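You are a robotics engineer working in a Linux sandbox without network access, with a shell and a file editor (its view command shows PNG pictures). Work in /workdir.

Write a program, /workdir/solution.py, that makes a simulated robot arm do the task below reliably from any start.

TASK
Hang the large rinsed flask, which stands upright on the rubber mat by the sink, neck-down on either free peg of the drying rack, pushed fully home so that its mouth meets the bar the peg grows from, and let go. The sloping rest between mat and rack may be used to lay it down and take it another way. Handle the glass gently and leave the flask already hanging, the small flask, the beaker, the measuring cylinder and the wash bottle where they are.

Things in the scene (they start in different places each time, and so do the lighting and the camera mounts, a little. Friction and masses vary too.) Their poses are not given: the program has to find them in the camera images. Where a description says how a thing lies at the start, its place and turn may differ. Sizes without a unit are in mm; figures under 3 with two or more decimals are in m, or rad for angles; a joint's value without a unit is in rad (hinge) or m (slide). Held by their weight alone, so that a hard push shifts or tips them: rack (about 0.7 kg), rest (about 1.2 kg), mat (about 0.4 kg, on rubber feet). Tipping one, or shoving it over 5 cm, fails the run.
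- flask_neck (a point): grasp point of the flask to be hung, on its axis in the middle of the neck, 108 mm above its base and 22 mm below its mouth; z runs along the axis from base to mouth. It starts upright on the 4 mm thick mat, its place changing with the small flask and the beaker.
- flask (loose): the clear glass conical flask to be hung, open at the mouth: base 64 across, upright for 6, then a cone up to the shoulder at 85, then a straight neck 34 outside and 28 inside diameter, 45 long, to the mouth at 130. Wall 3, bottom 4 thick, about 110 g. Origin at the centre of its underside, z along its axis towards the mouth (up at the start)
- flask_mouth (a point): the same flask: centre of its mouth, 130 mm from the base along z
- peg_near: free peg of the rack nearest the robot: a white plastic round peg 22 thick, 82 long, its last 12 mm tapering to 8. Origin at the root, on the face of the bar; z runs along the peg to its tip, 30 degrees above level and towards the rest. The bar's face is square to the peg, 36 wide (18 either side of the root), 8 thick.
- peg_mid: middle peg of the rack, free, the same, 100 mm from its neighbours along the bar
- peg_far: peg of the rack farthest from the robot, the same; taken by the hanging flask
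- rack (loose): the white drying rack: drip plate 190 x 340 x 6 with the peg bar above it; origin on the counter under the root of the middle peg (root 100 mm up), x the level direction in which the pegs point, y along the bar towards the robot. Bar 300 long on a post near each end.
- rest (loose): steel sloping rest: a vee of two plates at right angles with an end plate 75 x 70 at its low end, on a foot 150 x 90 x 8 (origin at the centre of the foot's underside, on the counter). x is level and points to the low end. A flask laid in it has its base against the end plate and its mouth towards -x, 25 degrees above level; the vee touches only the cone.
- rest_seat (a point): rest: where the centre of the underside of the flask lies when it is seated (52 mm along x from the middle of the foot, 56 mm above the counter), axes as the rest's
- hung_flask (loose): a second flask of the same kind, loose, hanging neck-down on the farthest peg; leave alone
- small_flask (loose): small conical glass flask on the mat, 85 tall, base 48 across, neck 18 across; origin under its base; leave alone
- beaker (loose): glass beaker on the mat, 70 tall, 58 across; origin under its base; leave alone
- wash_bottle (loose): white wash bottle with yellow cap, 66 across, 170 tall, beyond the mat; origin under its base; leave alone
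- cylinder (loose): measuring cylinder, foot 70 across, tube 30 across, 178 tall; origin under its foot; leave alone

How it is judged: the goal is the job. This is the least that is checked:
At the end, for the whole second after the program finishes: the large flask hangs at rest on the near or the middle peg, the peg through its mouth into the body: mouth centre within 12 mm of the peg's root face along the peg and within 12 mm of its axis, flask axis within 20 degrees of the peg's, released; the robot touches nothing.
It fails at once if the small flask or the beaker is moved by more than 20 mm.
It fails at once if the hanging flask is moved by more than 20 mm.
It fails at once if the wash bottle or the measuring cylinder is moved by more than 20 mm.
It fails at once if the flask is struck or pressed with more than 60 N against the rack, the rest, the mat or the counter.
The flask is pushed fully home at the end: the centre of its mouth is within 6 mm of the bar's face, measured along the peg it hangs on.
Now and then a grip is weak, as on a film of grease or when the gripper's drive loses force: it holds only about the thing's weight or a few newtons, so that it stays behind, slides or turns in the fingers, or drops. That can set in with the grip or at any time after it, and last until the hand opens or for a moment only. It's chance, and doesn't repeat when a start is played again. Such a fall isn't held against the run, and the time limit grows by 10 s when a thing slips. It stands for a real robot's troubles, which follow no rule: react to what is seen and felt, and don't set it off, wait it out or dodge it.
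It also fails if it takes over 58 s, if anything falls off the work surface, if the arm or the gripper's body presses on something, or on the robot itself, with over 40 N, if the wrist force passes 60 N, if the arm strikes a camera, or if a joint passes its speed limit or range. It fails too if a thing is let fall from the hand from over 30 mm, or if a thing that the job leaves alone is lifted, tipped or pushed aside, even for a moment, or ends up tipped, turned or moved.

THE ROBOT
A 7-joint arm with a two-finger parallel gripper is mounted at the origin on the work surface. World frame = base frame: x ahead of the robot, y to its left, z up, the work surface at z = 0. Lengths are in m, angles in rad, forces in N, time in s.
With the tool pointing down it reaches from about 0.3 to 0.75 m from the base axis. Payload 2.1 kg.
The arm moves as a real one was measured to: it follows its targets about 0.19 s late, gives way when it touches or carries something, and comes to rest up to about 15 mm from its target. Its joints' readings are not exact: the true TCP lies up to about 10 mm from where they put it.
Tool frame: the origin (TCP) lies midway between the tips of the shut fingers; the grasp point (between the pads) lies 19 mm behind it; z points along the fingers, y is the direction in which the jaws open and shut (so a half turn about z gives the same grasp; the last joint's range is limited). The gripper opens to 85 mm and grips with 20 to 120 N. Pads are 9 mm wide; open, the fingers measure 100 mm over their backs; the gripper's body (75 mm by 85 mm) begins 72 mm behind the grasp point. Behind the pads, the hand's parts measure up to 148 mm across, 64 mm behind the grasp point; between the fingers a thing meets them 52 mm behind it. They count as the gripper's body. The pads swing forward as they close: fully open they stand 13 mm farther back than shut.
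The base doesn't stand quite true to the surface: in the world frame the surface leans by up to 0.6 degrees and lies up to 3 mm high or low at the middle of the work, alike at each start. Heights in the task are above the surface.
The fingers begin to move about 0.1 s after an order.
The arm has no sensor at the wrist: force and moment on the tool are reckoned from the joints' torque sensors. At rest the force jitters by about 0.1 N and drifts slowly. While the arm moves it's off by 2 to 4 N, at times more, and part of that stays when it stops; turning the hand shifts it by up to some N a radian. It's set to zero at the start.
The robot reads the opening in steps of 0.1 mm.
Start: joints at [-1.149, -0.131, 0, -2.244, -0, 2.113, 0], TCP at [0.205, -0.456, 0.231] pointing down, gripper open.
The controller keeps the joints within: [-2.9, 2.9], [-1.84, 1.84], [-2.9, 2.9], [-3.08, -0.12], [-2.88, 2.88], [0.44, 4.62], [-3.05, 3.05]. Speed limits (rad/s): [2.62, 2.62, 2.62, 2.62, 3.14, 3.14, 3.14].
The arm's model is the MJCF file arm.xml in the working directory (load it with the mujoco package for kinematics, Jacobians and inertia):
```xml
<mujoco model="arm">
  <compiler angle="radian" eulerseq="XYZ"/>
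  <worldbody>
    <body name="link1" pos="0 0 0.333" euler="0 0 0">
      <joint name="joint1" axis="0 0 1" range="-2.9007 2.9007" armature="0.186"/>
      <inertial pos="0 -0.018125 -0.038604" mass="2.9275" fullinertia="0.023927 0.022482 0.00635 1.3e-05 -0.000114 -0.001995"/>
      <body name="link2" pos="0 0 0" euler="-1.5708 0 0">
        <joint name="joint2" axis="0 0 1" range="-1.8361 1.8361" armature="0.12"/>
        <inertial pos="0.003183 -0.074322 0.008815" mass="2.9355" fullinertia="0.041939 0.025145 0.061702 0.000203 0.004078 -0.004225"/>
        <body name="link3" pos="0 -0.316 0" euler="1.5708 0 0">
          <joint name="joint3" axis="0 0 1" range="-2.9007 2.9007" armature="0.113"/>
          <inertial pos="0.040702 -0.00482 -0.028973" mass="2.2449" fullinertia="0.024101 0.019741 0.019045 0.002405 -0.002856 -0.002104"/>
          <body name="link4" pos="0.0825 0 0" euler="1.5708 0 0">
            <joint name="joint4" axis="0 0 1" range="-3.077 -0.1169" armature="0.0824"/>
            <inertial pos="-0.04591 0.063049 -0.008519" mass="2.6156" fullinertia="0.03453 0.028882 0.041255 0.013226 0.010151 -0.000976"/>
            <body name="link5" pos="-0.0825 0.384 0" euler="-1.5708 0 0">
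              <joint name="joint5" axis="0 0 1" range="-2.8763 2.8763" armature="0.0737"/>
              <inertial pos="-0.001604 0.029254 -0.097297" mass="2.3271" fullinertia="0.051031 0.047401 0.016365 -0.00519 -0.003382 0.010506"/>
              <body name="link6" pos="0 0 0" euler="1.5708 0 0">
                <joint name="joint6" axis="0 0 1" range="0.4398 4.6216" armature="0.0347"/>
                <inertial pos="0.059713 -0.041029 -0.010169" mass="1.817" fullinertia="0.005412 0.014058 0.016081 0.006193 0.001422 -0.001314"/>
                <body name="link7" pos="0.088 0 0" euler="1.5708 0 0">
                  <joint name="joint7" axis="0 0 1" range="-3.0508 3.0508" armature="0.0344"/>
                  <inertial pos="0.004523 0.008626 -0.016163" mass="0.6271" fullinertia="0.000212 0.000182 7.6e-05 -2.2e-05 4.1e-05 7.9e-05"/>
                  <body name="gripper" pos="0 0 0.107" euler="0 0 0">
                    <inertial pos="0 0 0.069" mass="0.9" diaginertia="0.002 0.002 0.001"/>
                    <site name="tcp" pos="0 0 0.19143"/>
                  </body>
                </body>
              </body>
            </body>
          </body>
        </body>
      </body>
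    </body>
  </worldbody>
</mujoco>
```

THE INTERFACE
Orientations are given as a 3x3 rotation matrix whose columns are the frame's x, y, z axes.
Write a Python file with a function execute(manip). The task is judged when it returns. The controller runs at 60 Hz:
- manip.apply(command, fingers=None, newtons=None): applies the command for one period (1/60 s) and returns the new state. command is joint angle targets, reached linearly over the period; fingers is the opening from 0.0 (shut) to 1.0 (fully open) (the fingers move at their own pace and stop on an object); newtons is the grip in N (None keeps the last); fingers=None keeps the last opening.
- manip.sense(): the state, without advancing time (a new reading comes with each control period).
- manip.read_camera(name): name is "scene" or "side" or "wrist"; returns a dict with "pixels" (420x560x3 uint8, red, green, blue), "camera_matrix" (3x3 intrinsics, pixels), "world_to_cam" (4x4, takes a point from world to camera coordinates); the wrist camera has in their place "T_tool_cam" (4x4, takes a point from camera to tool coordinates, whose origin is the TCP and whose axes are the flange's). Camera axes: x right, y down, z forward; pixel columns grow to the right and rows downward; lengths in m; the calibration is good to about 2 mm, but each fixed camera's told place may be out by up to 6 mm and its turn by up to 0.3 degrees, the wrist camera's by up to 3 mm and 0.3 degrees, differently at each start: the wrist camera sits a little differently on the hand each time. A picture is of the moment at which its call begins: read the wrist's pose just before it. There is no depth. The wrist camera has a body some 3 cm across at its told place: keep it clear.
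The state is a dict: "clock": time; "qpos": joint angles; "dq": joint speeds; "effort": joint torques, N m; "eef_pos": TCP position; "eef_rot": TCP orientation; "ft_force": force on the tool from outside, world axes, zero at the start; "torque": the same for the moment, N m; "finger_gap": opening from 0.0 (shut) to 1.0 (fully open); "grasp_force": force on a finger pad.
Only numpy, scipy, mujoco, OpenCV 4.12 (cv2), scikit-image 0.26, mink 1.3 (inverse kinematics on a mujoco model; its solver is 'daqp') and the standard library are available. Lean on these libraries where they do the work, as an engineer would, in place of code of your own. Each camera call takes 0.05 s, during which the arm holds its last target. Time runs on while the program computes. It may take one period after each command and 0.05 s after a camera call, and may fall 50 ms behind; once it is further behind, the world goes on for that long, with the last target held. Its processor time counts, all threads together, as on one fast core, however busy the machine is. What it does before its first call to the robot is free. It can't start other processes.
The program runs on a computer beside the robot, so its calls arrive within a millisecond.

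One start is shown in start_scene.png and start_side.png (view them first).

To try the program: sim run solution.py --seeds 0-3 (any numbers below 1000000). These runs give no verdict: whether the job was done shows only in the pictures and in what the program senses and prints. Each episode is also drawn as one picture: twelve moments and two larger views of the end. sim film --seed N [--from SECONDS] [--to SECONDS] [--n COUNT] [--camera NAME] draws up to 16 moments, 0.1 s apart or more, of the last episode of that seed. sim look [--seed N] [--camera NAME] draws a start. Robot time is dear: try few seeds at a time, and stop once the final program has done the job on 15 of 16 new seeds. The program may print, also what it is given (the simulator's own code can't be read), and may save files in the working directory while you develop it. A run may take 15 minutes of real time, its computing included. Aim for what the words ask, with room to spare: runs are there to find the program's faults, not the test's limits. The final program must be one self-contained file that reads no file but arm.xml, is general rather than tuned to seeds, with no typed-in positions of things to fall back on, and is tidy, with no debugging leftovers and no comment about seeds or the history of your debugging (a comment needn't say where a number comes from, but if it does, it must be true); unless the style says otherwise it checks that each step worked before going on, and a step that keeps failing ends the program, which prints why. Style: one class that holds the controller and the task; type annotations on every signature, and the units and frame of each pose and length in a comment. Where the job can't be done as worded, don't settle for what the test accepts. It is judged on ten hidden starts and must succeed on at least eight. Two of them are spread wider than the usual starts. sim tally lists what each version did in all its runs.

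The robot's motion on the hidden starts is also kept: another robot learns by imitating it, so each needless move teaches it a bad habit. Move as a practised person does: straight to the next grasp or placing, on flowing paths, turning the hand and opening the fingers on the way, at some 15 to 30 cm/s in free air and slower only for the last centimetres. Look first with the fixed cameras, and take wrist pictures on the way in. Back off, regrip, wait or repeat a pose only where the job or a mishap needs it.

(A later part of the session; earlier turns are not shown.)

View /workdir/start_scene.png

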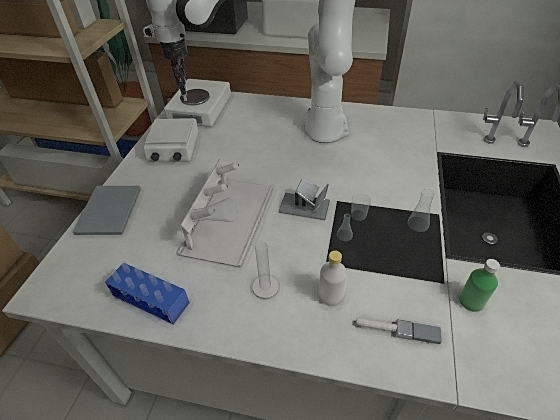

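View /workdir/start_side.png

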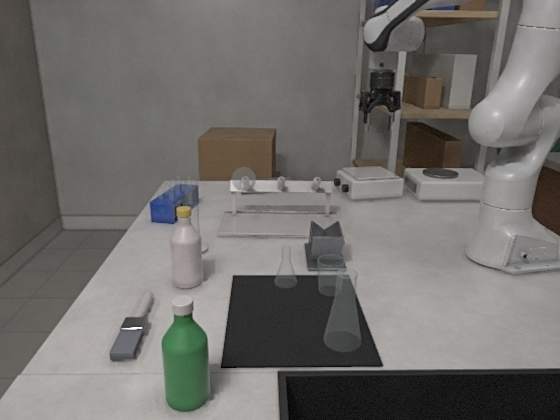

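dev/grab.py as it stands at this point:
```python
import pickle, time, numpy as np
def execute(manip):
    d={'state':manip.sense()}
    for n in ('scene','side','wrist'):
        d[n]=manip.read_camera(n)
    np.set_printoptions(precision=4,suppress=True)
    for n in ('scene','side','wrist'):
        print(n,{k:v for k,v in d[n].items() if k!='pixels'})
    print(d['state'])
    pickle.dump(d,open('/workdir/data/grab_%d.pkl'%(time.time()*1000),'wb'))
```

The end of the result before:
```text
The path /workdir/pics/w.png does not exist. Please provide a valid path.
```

```bash
cd /workdir; python -c "
import cv2, numpy as np
im=[cv2.resize(cv2.imread(f'pics/look_{s}.png')[110:350,110:490],None,fx=1.6,fy=1.6,interpolation=cv2.INTER_CUBIC) for s in range(3,15)]
cv2.imwrite('pics/z.png',np.vstack([np.hstack(im[i:i+3]) for i in range(0,12,3)]))
import pickle,glob
d=pickle.load(open(glob.glob('data/grab*')[0],'rb'))
cv2.imwrite('pics/w.png',cv2.resize(d['wrist']['pixels'][...,::-1],None,fx=2,fy=2))
"
```

View /workdir/pics/z.png

View /workdir/pics/w.png

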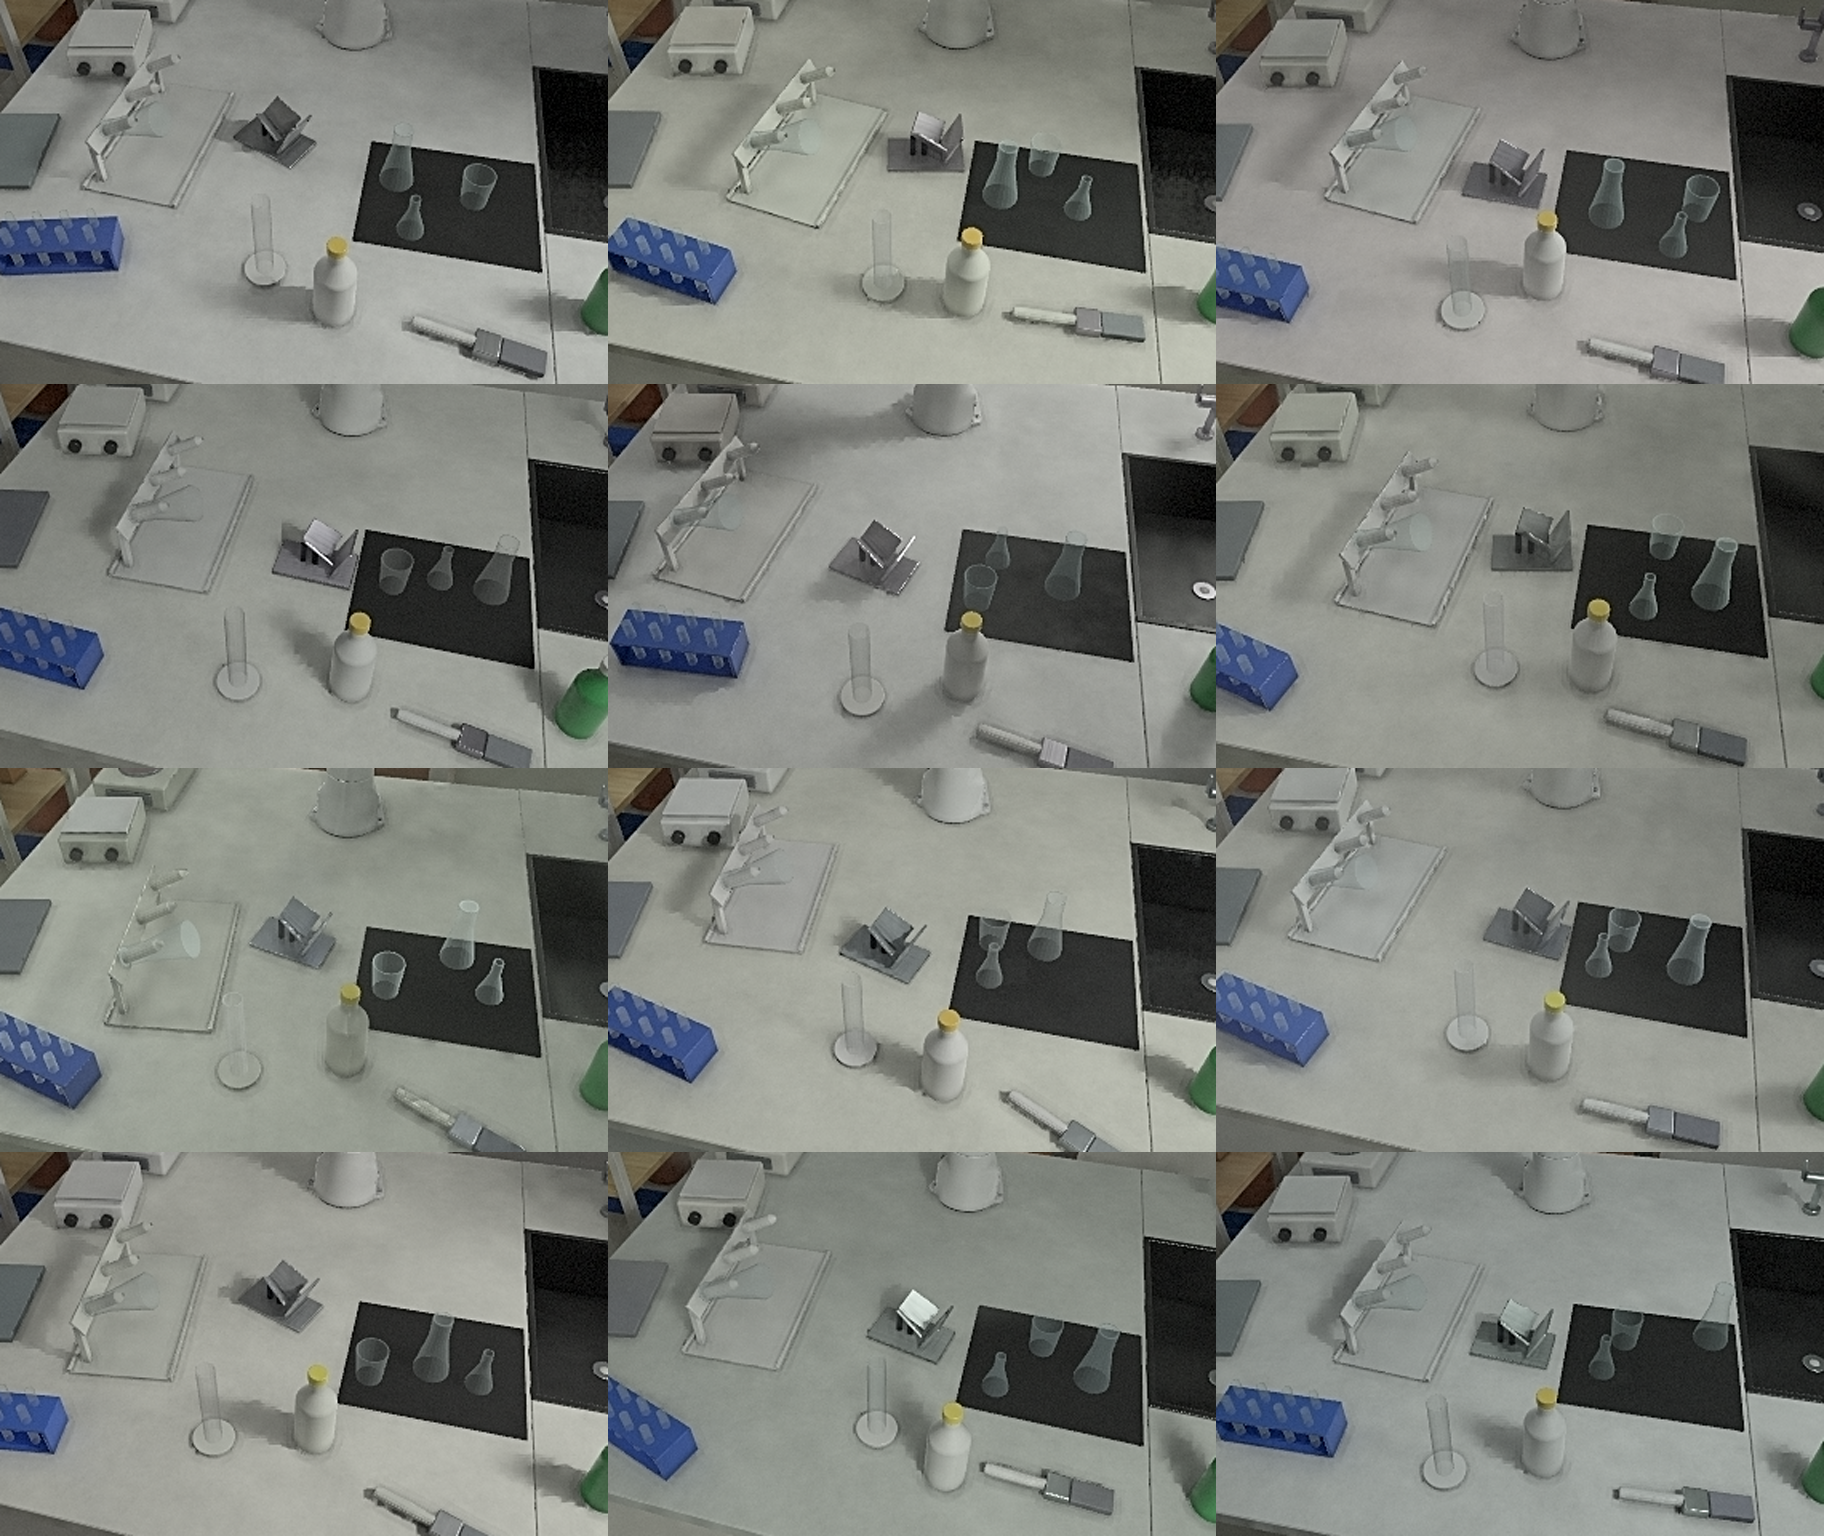

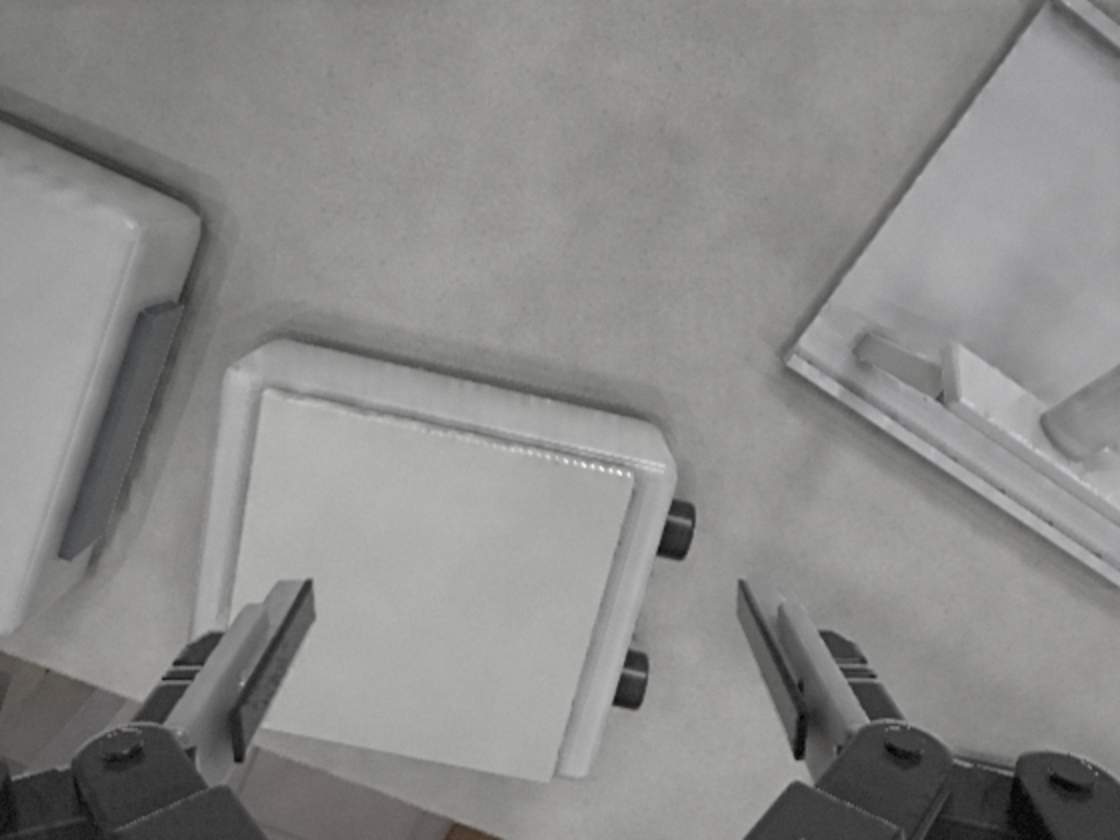

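```bash
cd /workdir; cat > dev/grab.py <<'E'
import pickle
def execute(manip):
    d={'state':manip.sense()}
    for n in ('scene','side','wrist'):
        d[n]=manip.read_camera(n)
    for n in ('scene','side'):
        d[n+'2']=manip.read_camera(n)
    pickle.dump(d,open('/workdir/data/grab.pkl','wb'))
E
mv data/grab_*.pkl data/start_0.pkl
for s in $(seq 1 13); do sim run dev/grab.py --seeds $s | head -1; mv data/grab.pkl data/start_$s.pkl; done
cat > dev/util.py <<'E'
import pickle, numpy as np, cv2
np.set_printoptions(precision=4,suppress=True,linewidth=160)
def load(s): return pickle.load(open(f'/workdir/data/start_{s}.pkl','rb'))
def back(c,u,v,z):
    T=np.linalg.inv(c['world_to_cam']); r=T[:3,:3]@np.linalg.solve(c['camera_matrix'],[u,v,1]); return T[:3,3]+r*(z-T[2,3])/r[2]
E
cd dev; python -c "
from util import *
d=load(0);c=d['scene']
print(abs(cv2.imread('../start_scene.png')[...,::-1].astype(int)-c['pixels']).mean())
f=lambda u,v,z:back(c,160+u/4-.375,130+v/4-.375,z)
for n,a in dict(p1=(70,497,0.003),p2=(322,546,0.003),p3=(458,222,0.006),near=(232,168,.1),mid=(185,250,.1),far=(130,345,.1),m1=(708,285,.004),m2=(1115,338,.004),m3=(1135,612,0),fl=(1035,378,.004),sm=(740,420,.004),bk=(798,340,.004),rest=(578,305,.008),cyl=(420,628,.005),cap=(702,502,.17)).items(): print(n,f(*a))
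for a in [(145,147,.06),(190,150,.06),(197,122,.07),(155,119,.07),(5,315,0),(160,110,0),(440,155,0),(445,260,0)]: print(back(c,*a))
for s in range(14):
  d=load(s);print(np.linalg.inv(d['scene']['world_to_cam'])[:3,3],np.linalg.inv(d['side']['world_to_cam'])[:3,3],d['wrist']['T_tool_cam'][:3,3],d['wrist']['T_tool_cam'][:3,2],d['wrist']['camera_matrix'][0])
print((d['scene']['pixels'].astype(float)-d['scene2']['pixels']).std())
"
```

```text
seed 1: ran (1.55 s)
seed 2: ran (1.55 s)
seed 3: ran (1.55 s)
seed 4: ran (1.55 s)
seed 5: ran (1.55 s)
seed 6: ran (1.55 s)
seed 7: ran (1.55 s)
seed 8: ran (1.55 s)
seed 9: ran (1.55 s)
seed 10: ran (1.55 s)
seed 11: ran (1.55 s)
seed 12: ran (1.55 s)
seed 13: ran (1.55 s)
26.086660997732427
p1 [ 0.6974 -0.3118  0.003 ]
p2 [ 0.6964 -0.1236  0.003 ]
p3 [ 0.3526 -0.1127  0.006 ]
near [ 0.4333 -0.2734  0.1   ]
mid [ 0.5296 -0.2753  0.1   ]
far [ 0.6292 -0.2777  0.1   ]
m1 [0.3759 0.103  0.004 ]
m2 [0.3592 0.4245 0.004 ]
m3 [0.618  0.4297 0.    ]
fl [0.4178 0.3626 0.004 ]
sm [0.5136 0.1463 0.004 ]
bk [0.4204 0.1805 0.004 ]
rest [0.4272 0.0051 0.008 ]
cyl [ 0.7464 -0.0391  0.005 ]
cap [0.7273 0.1313 0.17  ]
[ 0.3253 -0.5854  0.06  ]
[ 0.3038 -0.4262  0.06  ]
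[ 0.1503 -0.4604  0.07  ]
[ 0.1695 -0.6209  0.07  ]
[ 0.9761 -0.6544  0.    ]
[ 0.0076 -0.694   0.    ]
[ 0.0407  0.4425 -0.    ]
[0.5376 0.4377 0.    ]
[1.31   0.1398 0.9116] [0.5891 1.0465 0.4703] [-0.0825 -0.0082 -0.1721] [0.2909 0.0009 0.9567] [430.6978   0.     274.2693]
[1.3131 0.1185 0.8731] [0.5885 1.0608 0.4848] [-0.0825 -0.0082 -0.1721] [0.2909 0.0009 0.9567] [430.6978   0.     274.2693]
[1.3294 0.146  0.8975] [0.5846 1.0646 0.5065] [-0.0825 -0.0082 -0.1721] [0.2909 0.0009 0.9567] [430.6978   0.     274.2693]
[1.3286 0.1305 0.8987] [0.5686 1.0704 0.471 ] [-0.0825 -0.0082 -0.1721] [0.2909 0.0009 0.9567] [430.6978   0.     274.2693]
[1.3262 0.1556 0.8985] [0.6041 1.0336 0.4993] [-0.0825 -0.0082 -0.1721] [0.2909 0.0009 0.9567] [430.6978   0.     274.2693]
[1.3164 0.1276 0.8974] [0.5715 1.0575 0.4901] [-0.0825 -0.0082 -0.1721] [0.2909 0.0009 0.9567] [430.6978   0.     274.2693]
[1.3117 0.134  0.9041] [0.5891 1.047  0.4836] [-0.0825 -0.0082 -0.1721] [0.2909 0.0009 0.9567] [430.6978   0.     274.2693]
[1.3045 0.1228 0.8724] [0.5705 1.0422 0.4906] [-0.0825 -0.0082 -0.1721] [0.2909 0.0009 0.9567] [430.6978   0.     274.2693]
[1.3436 0.1392 0.8725] [0.6034 1.048  0.509 ] [-0.0825 -0.0082 -0.1721] [0.2909 0.0009 0.9567] [430.6978   0.     274.2693]
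[1.3177 0.1469 0.8844] [0.602  1.063  0.4932] [-0.0825 -0.0082 -0.1721] [0.2909 0.0009 0.9567] [430.6978   0.     274.2693]
[1.3132 0.1447 0.8957] [0.6058 1.0652 0.5095] [-0.0825 -0.0082 -0.1721] [0.2909 0.0009 0.9567] [430.6978   0.     274.2693]
[1.3048 0.1563 0.8966] [0.5955 1.0443 0.5129] [-0.0825 -0.0082 -0.1721] [0.2909 0.0009 0.9567] [430.6978   0.     274.2693]
[1.3165 0.1456 0.9073] [0.5718 1.0652 0.5027] [-0.0825 -0.0082 -0.1721] [0.2909 0.0009 0.9567] [430.6978   0.     274.2693]
[1.3342 0.1409 0.9012] [0.5754 1.0529 0.5007] [-0.0825 -0.0082 -0.1721] [0.2909 0.0009 0.9567] [430.6978   0.     274.2693]
3.5224222467510184
```

```bash
cd /workdir/dev; cat > kin.py <<'E'
import mujoco, numpy as np
from scipy.spatial.transform import Rotation as Ro
np.set_printoptions(precision=2,suppress=True,linewidth=160)
m=mujoco.MjModel.from_xml_path('/workdir/arm.xml');d=mujoco.MjData(m)
lo,hi=m.jnt_range.T
q0=np.array([-1.149,-0.131,0,-2.244,0,2.113,0])
def fk(q):
    d.qpos[:]=q;mujoco.mj_kinematics(m,d);mujoco.mj_comPos(m,d)
    J=np.zeros((6,7));mujoco.mj_jacSite(m,d,J[:3],J[3:],0)
    return d.site_xpos[0].copy(),d.site_xmat[0].reshape(3,3).copy(),J
def ik(p,R,q,ref=None,n=100):
    q=q.copy();ref=q.copy() if ref is None else ref
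    for i in range(n):
        pp,RR,J=fk(q);e=np.r_[p-pp,Ro.from_matrix(R@RR.T).as_rotvec()]
        Ji=J.T@np.linalg.inv(J@J.T+1e-4*np.eye(6))
        g=0.2*(ref-q)+np.maximum(0,lo+.35-q)-np.maximum(0,q-hi+.35)
        dq=Ji@e+(g-Ji@J@g)*(i<n-5)
        q=np.clip(q+dq*min(1,.3/abs(dq).max()),lo+.05,hi-.05)
    return q,np.linalg.norm(e)
def pick(f,al,be):
    ca,sa,cb,sb=np.cos(al),np.sin(al),np.cos(be),np.sin(be)
    z=np.array([ca*cb,ca*sb,-sa]);x=np.array([-sa*cb,-sa*sb,-ca]);R=np.c_[x,np.cross(z,x),z]
    return np.r_[f,.106]+.019*z,R
def hang(root,yaw,al,psi,s=0):
    Z=Ro.from_euler('z',yaw).as_matrix()
    p=Z@[0,.866,.5];n=Z@[0,.5,-.866];b=Z@[1,0,0];r=np.cos(psi)*n+np.sin(psi)*b
    z=np.sin(al)*p+np.cos(al)*r;x=np.cos(al)*p-np.sin(al)*r
    return root+p*(.028+s)+.019*z,np.c_[x,np.cross(z,x),z]
if __name__=='__main__':
  rng=np.random.default_rng(0)
  def best(p,R,ref):
    o=[]
    for k in range(12):
        q,e=ik(p,R,np.clip(ref+rng.normal(size=7)*[.5,.5,.5,.5,1.5,.7,2]*(k>0),lo,hi),ref)
        if e<1e-3 and not any(abs(q-x).max()<.5 for x in o):o.append(q)
    return sorted(o,key=lambda q:np.linalg.norm(q-ref))[:2]
  ref=np.array([0,.2,0,-2.2,0,2.4,0]);r=np.radians
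  for al in (20,30):
    for psi in (-30,0,30,60):
        print('hang',al,psi,*best(*hang(np.array([.42,-.28,.1]),0,r(al),r(psi)),ref))
    for f in ([.41,.15],[.5,.36]):
      for be in (-60,-30,0,30,60,90,120):
        print('pick',al,f,be,*best(*pick(f,r(al),r(be)),ref))
E
python kin.py
```

```text
hang 20 -30 [-0.91  0.9   0.31 -1.27  0.1   1.19 -2.22]
hang 20 0 [-1.02  0.55  0.2  -1.81  0.46  1.65 -2.58]
hang 20 30 [ 1.71 -1.03 -2.55 -1.52 -2.7   4.32  0.36]
hang 20 60 [-0.82  0.43 -0.27 -2.37  1.46  1.66  2.61] [ 0.58 -1.6  -1.97 -2.47 -0.45  2.54 -2.49]
pick 20 [0.41, 0.15] -60 [ 0.69  0.4   0.22 -2.33 -1.14  1.67 -0.37] [-1.04 -0.91  2.   -2.42 -0.37  2.25 -0.88]
pick 20 [0.41, 0.15] -30 [ 0.55  0.18  0.34 -2.71 -1.64  1.89 -0.28] [-0.8  -0.87  1.8  -2.75 -1.11  2.72 -0.45]
pick 20 [0.41, 0.15] 0 [ 0.33 -0.    0.34 -2.98 -2.43  2.05 -0.11]
pick 20 [0.41, 0.15] 30
pick 20 [0.41, 0.15] 60 [-0.13  0.1  -0.02 -2.82  1.86  1.99  0.23] [ 1.51 -0.75 -1.76 -2.78  1.64  2.67  0.09]
pick 20 [0.41, 0.15] 90 [-0.27  0.31  0.05 -2.47  1.23  1.83  0.37] [-0.66  0.9   0.35 -2.05 -2.18  4.24 -2.79]
pick 20 [0.41, 0.15] 120 [-0.27  0.54  0.14 -2.07  0.78  1.6   0.45] [ 1.91 -1.09 -2.02 -2.13  0.04  1.92  1.03]
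pick 20 [0.5, 0.36] -60 [ 1.05  0.89 -0.05 -1.44 -0.95  1.5  -0.71]
pick 20 [0.5, 0.36] -30 [ 0.93  0.58  0.09 -2.01 -1.44  1.84 -0.58] [-1.1  -1.11  2.02 -2.1  -0.47  2.52 -1.03]
pick 20 [0.5, 0.36] 0 [ 0.67  0.38  0.22 -2.36 -2.11  2.09 -0.42] [ 0.64  0.9   0.43 -2.12  0.97  4.54  2.81]
pick 20 [0.5, 0.36] 30 [ 1.74  1.3  -1.05 -2.52  0.09  4.32 -2.  ] [-1.22 -1.7   1.9  -2.53 -0.    4.3  -1.5 ]
pick 20 [0.5, 0.36] 60 [ 0.12  0.35  0.31 -2.42  2.38  2.29  0.2 ] [-0.9   1.56  1.24 -2.56  0.06  3.77  1.42]
pick 20 [0.5, 0.36] 90 [-0.12  0.52  0.41 -2.17  1.52  2.17  0.52] [ 2.26 -1.15 -1.93 -2.26  0.64  2.81  0.93]
pick 20 [0.5, 0.36] 120 [-0.11  0.79  0.4  -1.71  0.89  1.82  0.75]
hang 30 -30 [-0.98  1.05  0.38 -1.11  0.14  1.05 -2.16] [ 1.74 -1.57 -1.74 -1.07 -0.59  0.92 -1.65]
hang 30 0 [-1.15  0.7   0.32 -1.68  0.44  1.51 -2.55] [ 1.27 -1.49 -1.76 -1.68 -0.49  1.49 -1.84]
hang 30 30 [ 0.91 -1.51 -1.82 -2.08 -0.42  1.97 -2.16] [-1.5   0.59  0.53 -2.05  0.72  1.82 -2.98]
hang 30 60 [-0.91  0.57 -0.22 -2.21  1.35  1.5   2.62] [ 0.66 -1.64 -1.96 -2.32 -0.28  2.32 -2.62]
pick 30 [0.41, 0.15] -60 [ 0.56  0.27  0.28 -2.4  -1.1   1.84 -0.45] [-1.04 -0.74  1.92 -2.48 -0.4   2.33 -0.92]
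pick 30 [0.41, 0.15] -30 [ 0.42  0.05  0.38 -2.74 -1.61  2.13 -0.42] [-0.83 -0.6   1.65 -2.76 -1.29  2.69 -0.5 ]
pick 30 [0.41, 0.15] 0 [ 0.27 -0.12  0.29 -2.93 -2.44  2.38 -0.21]
pick 30 [0.41, 0.15] 30 [ 0.14 -0.14  0.12 -2.95  2.79  2.41  0.15]
pick 30 [0.41, 0.15] 60 [-0.   -0.02 -0.02 -2.82  1.85  2.23  0.38] [-1.64  0.54  1.57 -2.79  1.74  2.71  0.24]
pick 30 [0.41, 0.15] 90 [-0.16  0.18  0.01 -2.53  1.21  1.99  0.47] [-0.54  0.74  0.25 -2.12 -2.15  4.17 -2.74]
pick 30 [0.41, 0.15] 120 [-0.19  0.41  0.09 -2.16  0.77  1.74  0.48] [-0.28  0.97  0.21 -1.57 -2.52  4.53 -2.56]
pick 30 [0.5, 0.36] -60 [ 0.95  0.77  0.04 -1.54 -0.92  1.62 -0.71] [-1.35 -1.22  2.03 -1.61  0.06  1.92 -1.25]
pick 30 [0.5, 0.36] -30 [ 0.81  0.5   0.16 -2.04 -1.37  1.98 -0.68] [-1.15 -0.96  2.02 -2.14 -0.42  2.59 -1.16]
pick 30 [0.5, 0.36] 0 [ 0.56  0.32  0.26 -2.34 -2.01  2.32 -0.56] [ 2.12  1.25 -1.36 -2.45 -0.61  3.44 -1.14]
pick 30 [0.5, 0.36] 30 [-0.25  1.05  1.05 -2.47  0.37  4.37  2.22] [ 1.64  0.99 -1.03 -2.54 -0.16  4.16 -2.2 ]
pick 30 [0.5, 0.36] 60 [ 0.24  0.29  0.26 -2.36  2.32  2.53  0.36] [-0.8   1.3   1.31 -2.53  0.33  3.76  1.48]
pick 30 [0.5, 0.36] 90 [-0.02  0.43  0.37 -2.19  1.45  2.31  0.66] [ 0.01  0.87  0.16 -1.75 -1.83  4.11 -2.51]
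pick 30 [0.5, 0.36] 120 [-0.03  0.68  0.35 -1.78  0.85  1.93  0.8 ]
```

```bash
cd /workdir/dev; sed '/^if __name__/,$d' kin.py > fly.py; cat >> fly.py <<'E'
import pickle
r=np.radians
def execute(manip):
    al=r(25);root=np.array([.433,-.275,.1])
    p,R=pick([.418,.363],al,r(100))
    qa,_=ik(p-.13*R[:,2]+[0,0,.05],R,np.array([-.16,.18,0,-2.5,1.2,2,.47]))
    qb,_=ik(p-.05*R[:,2]+[0,0,.01],R,qa)
    qc,_=ik(p-.05*R[:,2]+[0,0,.12],R,qb)
    qd,_=ik(*hang(root,0,al,0,.15),np.array([-1,.55,.2,-1.8,.46,1.65,-2.58]))
    qe,_=ik(*hang(root,0,al,0,.09),qd)
    qf,_=ik(*hang(root,0,al,0,.02),qe)
    log=[];pics=[];q=manip.sense()['qpos']
    def snap(n='wrist'):
        s=manip.sense();pics.append((n,s,manip.read_camera(n)))
    for tq,T in ((qa,3),(qb,1.2),(qc,1),(qd,3),(qe,1.2),(qf,2.5),(qe,1)):
        N=int(T*60)
        for i in range(N+45):
            u=min(1,(i+1)/N);c=q+(tq-q)*u**3*(10-15*u+6*u*u)
            log.append((c,manip.apply(c,fingers=0.4 if tq is qc else 0 if tq is qd and i<N else 1)))
        q=tq;snap();snap('scene');snap('side')
        s=log[-1][1];print(np.round((s['qpos']-q)*1000,1),(s['eef_pos']-fk(q)[0])*1000,s['ft_force'],s['torque'],s['finger_gap'])
    pickle.dump((log,pics),open('/workdir/data/fly.pkl','wb'))
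E
cd ..; sim run dev/fly.py --seeds 0; ls -t pics | head -3; python -c "import matplotlib; print(matplotlib.__version__)"
```

```text
seed 0: ran (20.5 s)
  peaks (forces smoothed over 0.04 s; joint_speed as a share of its limit): {'wrist_N': 1.2, 'joint_speed': 0.65}
  printed:
    [ -4.4   3.5   2.    5.  -22.8  13.7  -8.2] [ 1.14 -5.34 -5.57] [ 2.17 -1.39  1.  ] [-1.16 -0.43 -0.36] 0.9999765807962527
    [ -4.1   0.3  -4.6  -0.8 -25.9 -13.1  23.2] [-4.85 -4.24 -1.26] [-0.43 -2.28  2.89] [-0.98 -0.27  0.02] 0.9999765807962527
    [  4.4  19.2   2.9  10.5  12.2  17.8 -13.7] [ 6.12  2.93 -4.9 ] [ 2.49 -1.69  1.15] [-1.19 -0.45 -0.45] 0.4002927400468384
    [ 15.5 -13.  -13.2 -20.5  15.6  23.6  11.5] [ 1.75  1.76 -2.85] [-5.47 -4.29 -5.02] [-2.32  0.36  0.99] 0.9999765807962527
    [  2.2 -10.8   1.4 -20.8  14.2  25.9  12.1] [ 2.71  2.49 -2.54] [-5.66 -4.49 -2.69] [-1.96  0.47  1.  ] 0.9999765807962527
    [  3.7 -13.1   1.2 -23.8  13.6  27.6  14. ] [ 3.41  3.36 -1.96] [-4.63 -3.5  -3.38] [-1.94  0.35  0.79] 0.9999765807962527
    [  1.5  27.6  -0.6  28.6 -22.3 -17.4 -10.7] [-1.89 -3.27 -4.34] [-3.09 -5.43 -3.48] [-2.15  0.16  0.74] 0.9999765807962527
seed 0 drawn, picture: /workdir/pics/film_15_0.png
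1 run
film_15_0.png
w.png
z.png
Traceback (most recent call last):
  File "<string>", line 1, in <module>
    import matplotlib; print(matplotlib.__version__)
    ^^^^^^^^^^^^^^^^^
ModuleNotFoundError: No module named 'matplotlib'
```

```bash
cd /workdir/dev; cat >> util.py <<'E'
def montage(ims,cols,path='/workdir/pics/z.png',scale=1):
    ims=[cv2.resize(i,None,fx=scale,fy=scale,interpolation=cv2.INTER_CUBIC) for i in ims]
    while len(ims)%cols: ims.append(np.zeros_like(ims[0]))
    cv2.imwrite(path,np.vstack([np.hstack(ims[i:i+cols]) for i in range(0,len(ims),cols)])[...,::-1])
def plot(t,panels,path='/workdir/pics/p.png',W=1500,H=220):
    cols=[(0,0,220),(0,150,0),(220,0,0),(0,160,200),(200,0,200),(160,160,0),(0,0,0)];out=[]
    for name,Y in panels.items():
        Y=np.asarray(Y,float).reshape(len(t),-1);im=np.full((H,W,3),255,np.uint8);lo,hi=np.nanmin(Y),np.nanmax(Y)+1e-9
        fy=lambda y:(H-8-(y-lo)/(hi-lo)*(H-16));fx=lambda x:50+(x-t[0])/(t[-1]-t[0])*(W-60)
        st=10**np.floor(np.log10((hi-lo)/2));st*=(2 if (hi-lo)/st>9 else 1)
        for y in np.arange(np.ceil(lo/st)*st,hi,st): cv2.line(im,(50,int(fy(y))),(W,int(fy(y))),(215,)*3);cv2.putText(im,'%.3g'%round(y,6),(2,int(fy(y))+4),0,.4,(0,0,0))
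        for x in range(int(t[0])+1,int(t[-1])+1): cv2.line(im,(int(fx(x)),0),(int(fx(x)),H),(215,)*3);cv2.putText(im,str(x),(int(fx(x)),H-3),0,.4,(0,0,0))
        for k in range(Y.shape[1]): cv2.polylines(im,[np.c_[fx(np.asarray(t)),fy(np.nan_to_num(Y[:,k]))].astype(np.int32)],False,cols[k%7],1,cv2.LINE_AA)
        cv2.putText(im,name,(60,14),0,.5,(0,0,0));cv2.line(im,(0,H-1),(W,H-1),(0,0,0));out.append(im)
    cv2.imwrite(path,np.vstack(out))
E
python -c "
from util import *
log,pics=pickle.load(open('../data/fly.pkl','rb'))
montage([pics[i][2]['pixels'] for i in (0,3,6,9,12,15,4,16,17)],3,scale=1.15)
t=np.array([s['clock'] for c,s in log]);C=np.array([c for c,s in log]);g=lambda k:np.array([s[k] for c,s in log])
Cd=np.array([np.interp(t-.19,t,C[:,j]) for j in range(7)]).T
plot(t,dict(dq=g('dq'),err=(g('qpos')-Cd)*1000,F=g('ft_force'),T=g('torque'),gap=g('finger_gap')))
V=g('dq');A=np.gradient(V,t,axis=0)
for j in range(7):
  k=abs(V[:,j])>.02
  X=np.c_[V[k,j],np.sign(V[k,j]),A[k,j],np.ones(k.sum())];y=(C-g('qpos'))[k,j];c=np.linalg.lstsq(X,y)[0];print(j,c,(X@c-y).std())
"
```

View /workdir/pics/z.png

View /workdir/pics/p.png

```text
0 [ 0.192   0.0055  0.0183 -0.005 ] 0.0043199521319754975
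1 [ 0.175   0.0241  0.0252 -0.0127] 0.009371291995297853
2 [0.0893 0.0069 0.0137 0.0033] 0.011012213041712399
3 [0.3219 0.0074 0.0214 0.0042] 0.009246310196948944
4 [0.169  0.0194 0.0094 0.0044] 0.002146305347642644
5 [ 0.1342  0.0225  0.011  -0.0019] 0.007318600115054114
6 [ 0.1918  0.013   0.0151 -0.0028] 0.0044386078590805175
```

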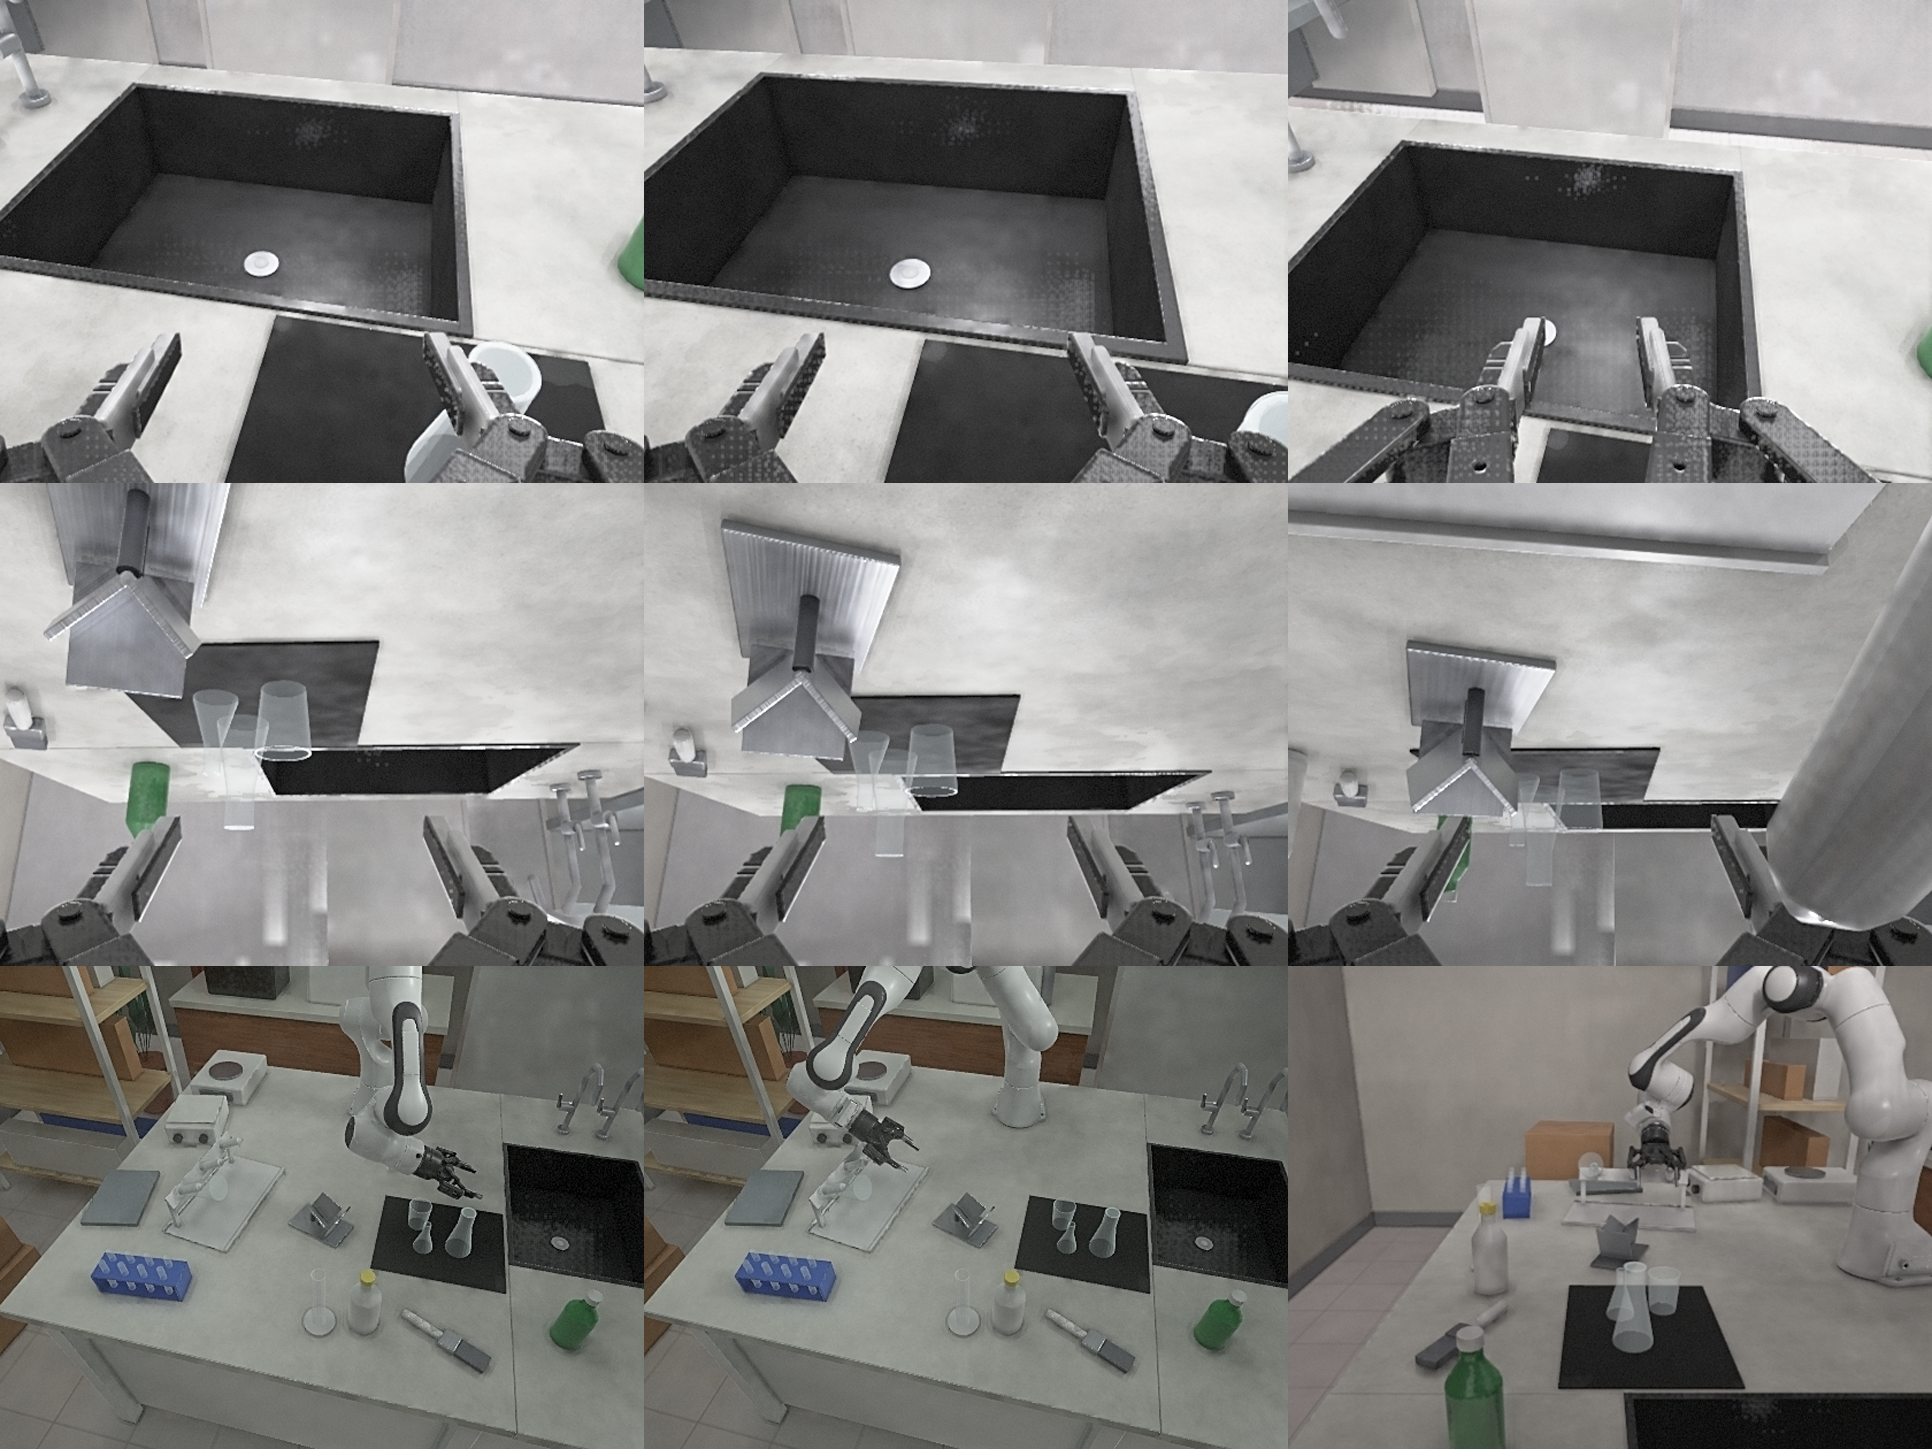

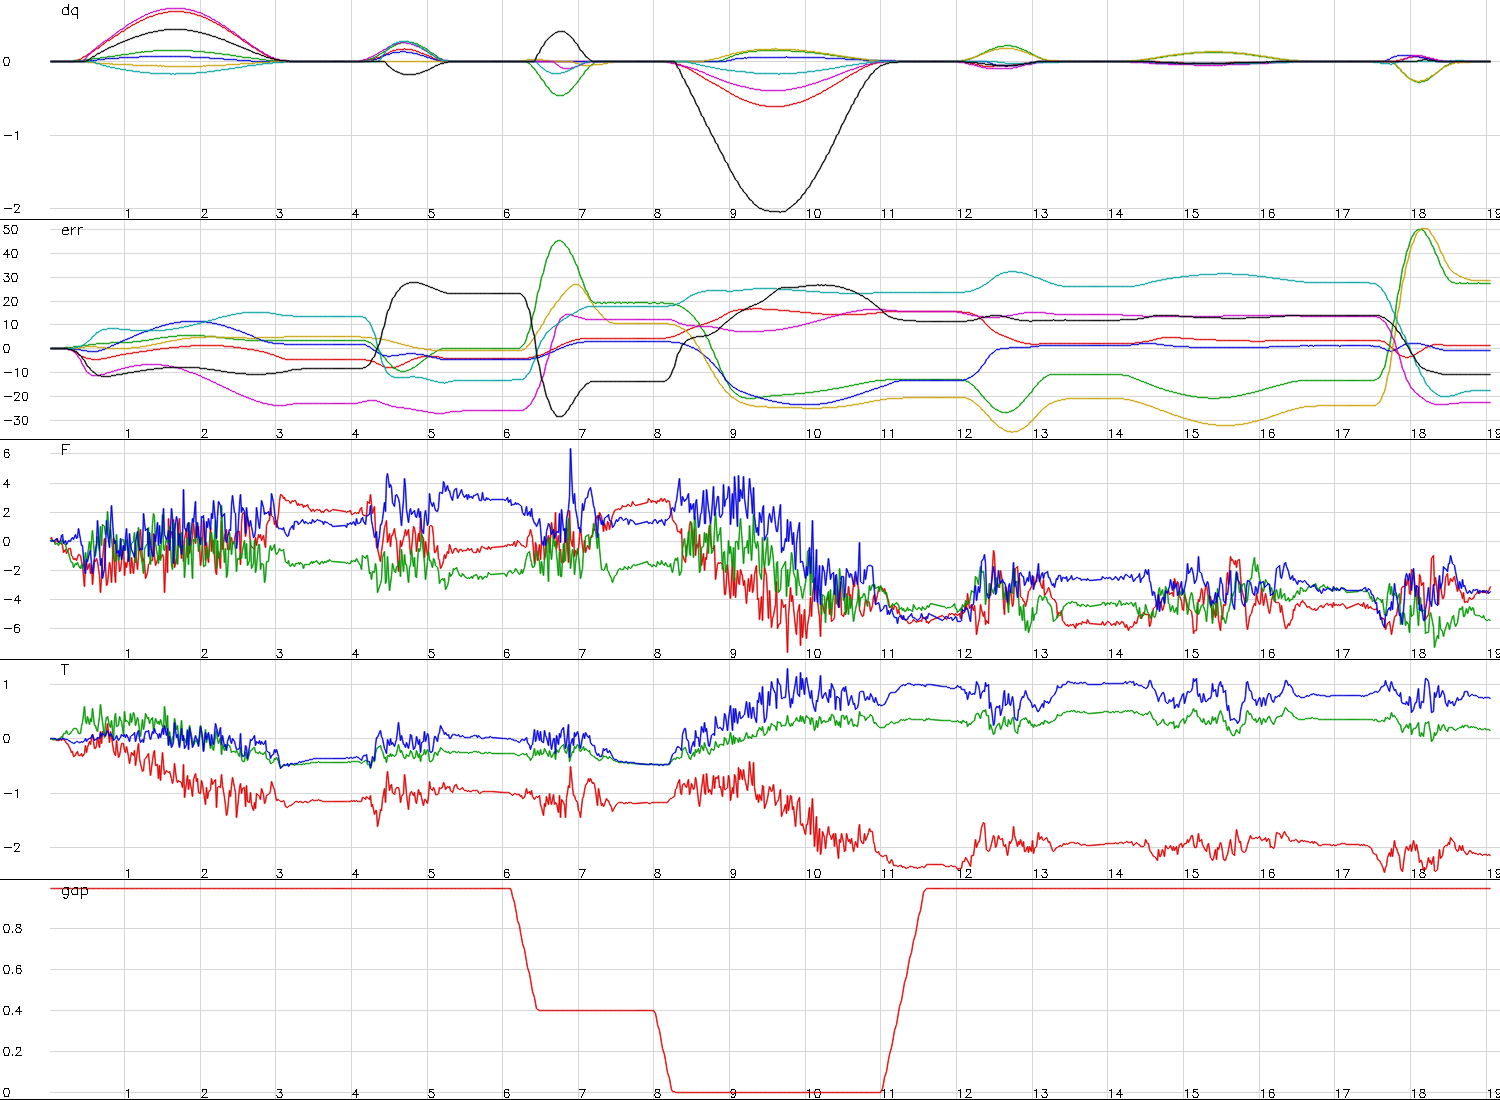

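```bash
cd /workdir/dev; cat > sysid.py <<'E'
from kin import *
from util import *
from scipy.optimize import least_squares
from scipy.signal import savgol_filter,lfilter
log,pics=pickle.load(open('../data/fly.pkl','rb'))
t=np.array([s['clock'] for c,s in log]);C=np.array([c for c,s in log]);g=lambda k:np.array([s[k] for c,s in log])
Q=g('qpos');V=savgol_filter(Q,7,3,1,1/60,axis=0);A=savgol_filter(Q,11,3,2,1/60,axis=0)
Js=np.array([fk(q)[2] for q in Q]);tau=[];G=[]
m.opt.disableflags|=mujoco.mjtDisableBit.mjDSBL_CONSTRAINT
for q,v,a in zip(Q,V,A):
    d.qpos[:]=q;d.qvel[:]=0;d.qacc[:]=0;mujoco.mj_inverse(m,d);G.append(d.qfrc_inverse.copy())
    d.qvel[:]=v;d.qacc[:]=a;mujoco.mj_inverse(m,d);tau.append(d.qfrc_inverse-G[-1])
tau=np.array(tau);G=np.array(G);k=abs(V)>.008
x0=np.r_[40,30,50,25,35,25,10, 4,6,5,5,3,2,1, 400,15,37,2, [.5]*7,[0]*7,.04,.04,[0]*7]
def net(x):
    Cd=np.array([np.interp(t-x[32],t,C[:,j]) for j in range(7)]).T;a=1/(1+60*abs(x[33]));Cd=lfilter([a],[1,a-1],Cd-Cd[0],axis=0)+Cd[0]
    K=np.einsum('nij,i,nik->njk',Js,np.repeat(x[14:16],3),Js)+np.diag(x[:7]);D=np.einsum('nij,i,nik->njk',Js,np.repeat(x[16:18],3),Js)+np.diag(x[7:14])
    return np.einsum('njk,nk->nj',K,Cd-Q)-np.einsum('njk,nk->nj',D,V)-tau
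def res(x): return np.r_[(net(x)-(x[18:25]+x[34:]*abs(G))*np.sign(V)-x[25:32])[k],.7*(x[:18]/x0[:18]-1),100*np.log(abs(x[:7])/x0[:7]).mean(),x[25:32]*3,x[34:]*10]
r=least_squares(res,x0,x_scale=abs(x0)+.01);x=r.x
for a in np.split(x,[7,14,18,25,32,34]):print(a)
print(r.fun.std(), Q[200:220].std(0))
n=net(x)
plot(t,dict(a=n[:,:4],b=n[:,4:],v=V.clip(-.05,.05),eff=g('effort')-G-tau))
E
python sysid.py; sim tally
```

View /workdir/pics/p.png

```text
[57.3201 40.9107 51.407  13.4859 31.8192 35.4967  7.0832]
[7.8928 6.8929 4.4509 4.6087 3.5978 3.6999 0.9905]
[207.0747   6.3713  17.3694   0.7233]
[ 0.6719 -0.1222  0.7272 -0.68    0.8938  0.8437  0.187 ]
[ 0.0678 -0.7247  0.1666  0.1455  0.2859 -0.2218 -0.0357]
[-0.0235  0.0915]
[ 0.      0.0298 -0.0356  0.0481 -0.0346 -0.023  -0.0012]
0.1772392054962127 [0.     0.     0.     0.     0.     0.     0.0001]
version 1, dev/grab.py: 1 runs, on seeds 0; peak wrist force 0 N, highest fall 0 mm, largest shift of a thing to be left alone 0 mm
version 2, dev/grab.py: 13 runs, on seeds 1-13; peak wrist force 0 N, highest fall 0 mm, largest shift of a thing to be left alone 0 mm
version 3, dev/fly.py: 1 runs, on seeds 0; peak wrist force 1 N, highest fall 0 mm, largest shift of a thing to be left alone 0 mm
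The program as it stands hasn't run.
```

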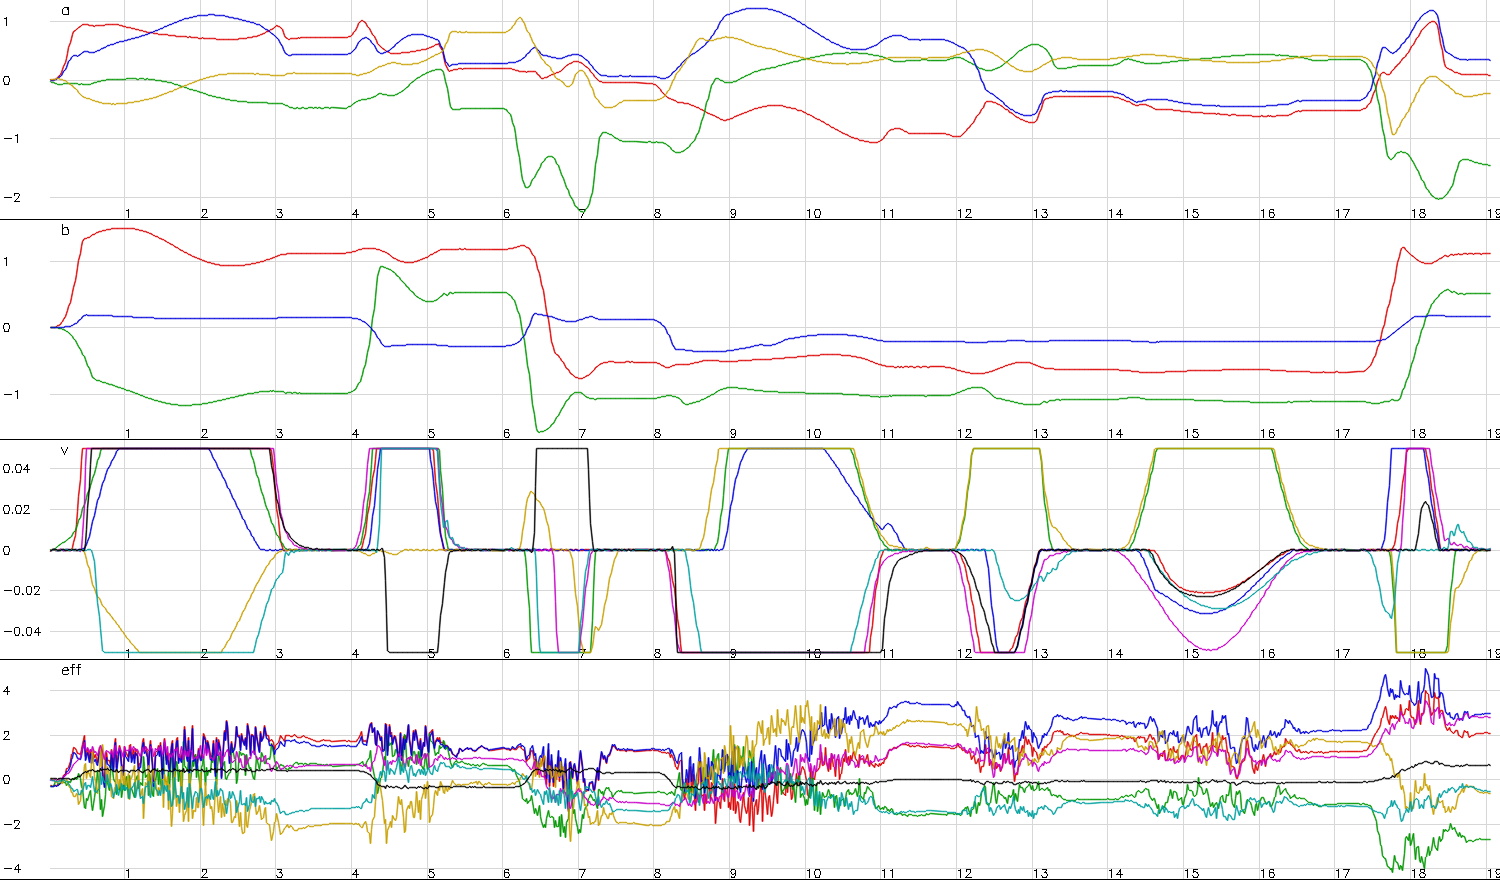

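```bash
cd /workdir/dev; cat > excite.py <<'E'
import numpy as np,pickle
def execute(manip):
    q=manip.sense()['qpos'];qa=np.array([-.9,-.05,.1,-1.9,.4,1.7,-.5]);rng=np.random.default_rng(1)
    w=np.array([rng.permutation(np.linspace(a,b,7)) for a,b in ((.9,2),(2.6,4.5),(6,11))]);ph=rng.uniform(0,6.3,(3,7));log=[]
    for i in range(14*60):
        t=i/60;u=min(1,t/2);s=u*u*(3-2*u)
        c=q+(qa-q)*s+s*(np.array([[.09],[.04],[.02*(t>8)*min(1,abs(t-8))]])*np.sin(w*t+ph)).sum(0)
        log.append((c,manip.apply(c)))
    pickle.dump((log,[]),open('/workdir/data/exc.pkl','wb'))
E
cd ..; sim run dev/excite.py --seeds 0; cd dev; sed -i 's/fly.pkl/exc.pkl/; s/100\*np.log/3*np.log/' sysid.py; python sysid.py
```

```text
seed 0: ran (15.3 s)
  peaks (forces smoothed over 0.04 s; joint_speed as a share of its limit): {'wrist_N': 2.75, 'joint_speed': 0.16}
seed 0 drawn, picture: /workdir/pics/film_16_0.png
1 run
[46.83   37.0371 48.7451  8.6081 10.4651 16.9753  7.0947]
[6.5814 4.9497 5.3126 2.549  2.1734 2.3693 1.2398]
[196.1503  13.6957  24.1327   2.1245]
[0.732  0.726  0.7495 0.452  0.6431 0.6636 0.3624]
[ 0.0008 -0.0023  0.0005  0.0011  0.0006  0.0001 -0.0001]
[0.0287 0.    ]
[ 0.      0.0034 -0.     -0.0005  0.0001  0.0001 -0.    ]
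0.49338179350120465 [0.0185 0.0122 0.0173 0.0155 0.     0.0087 0.0021]
```

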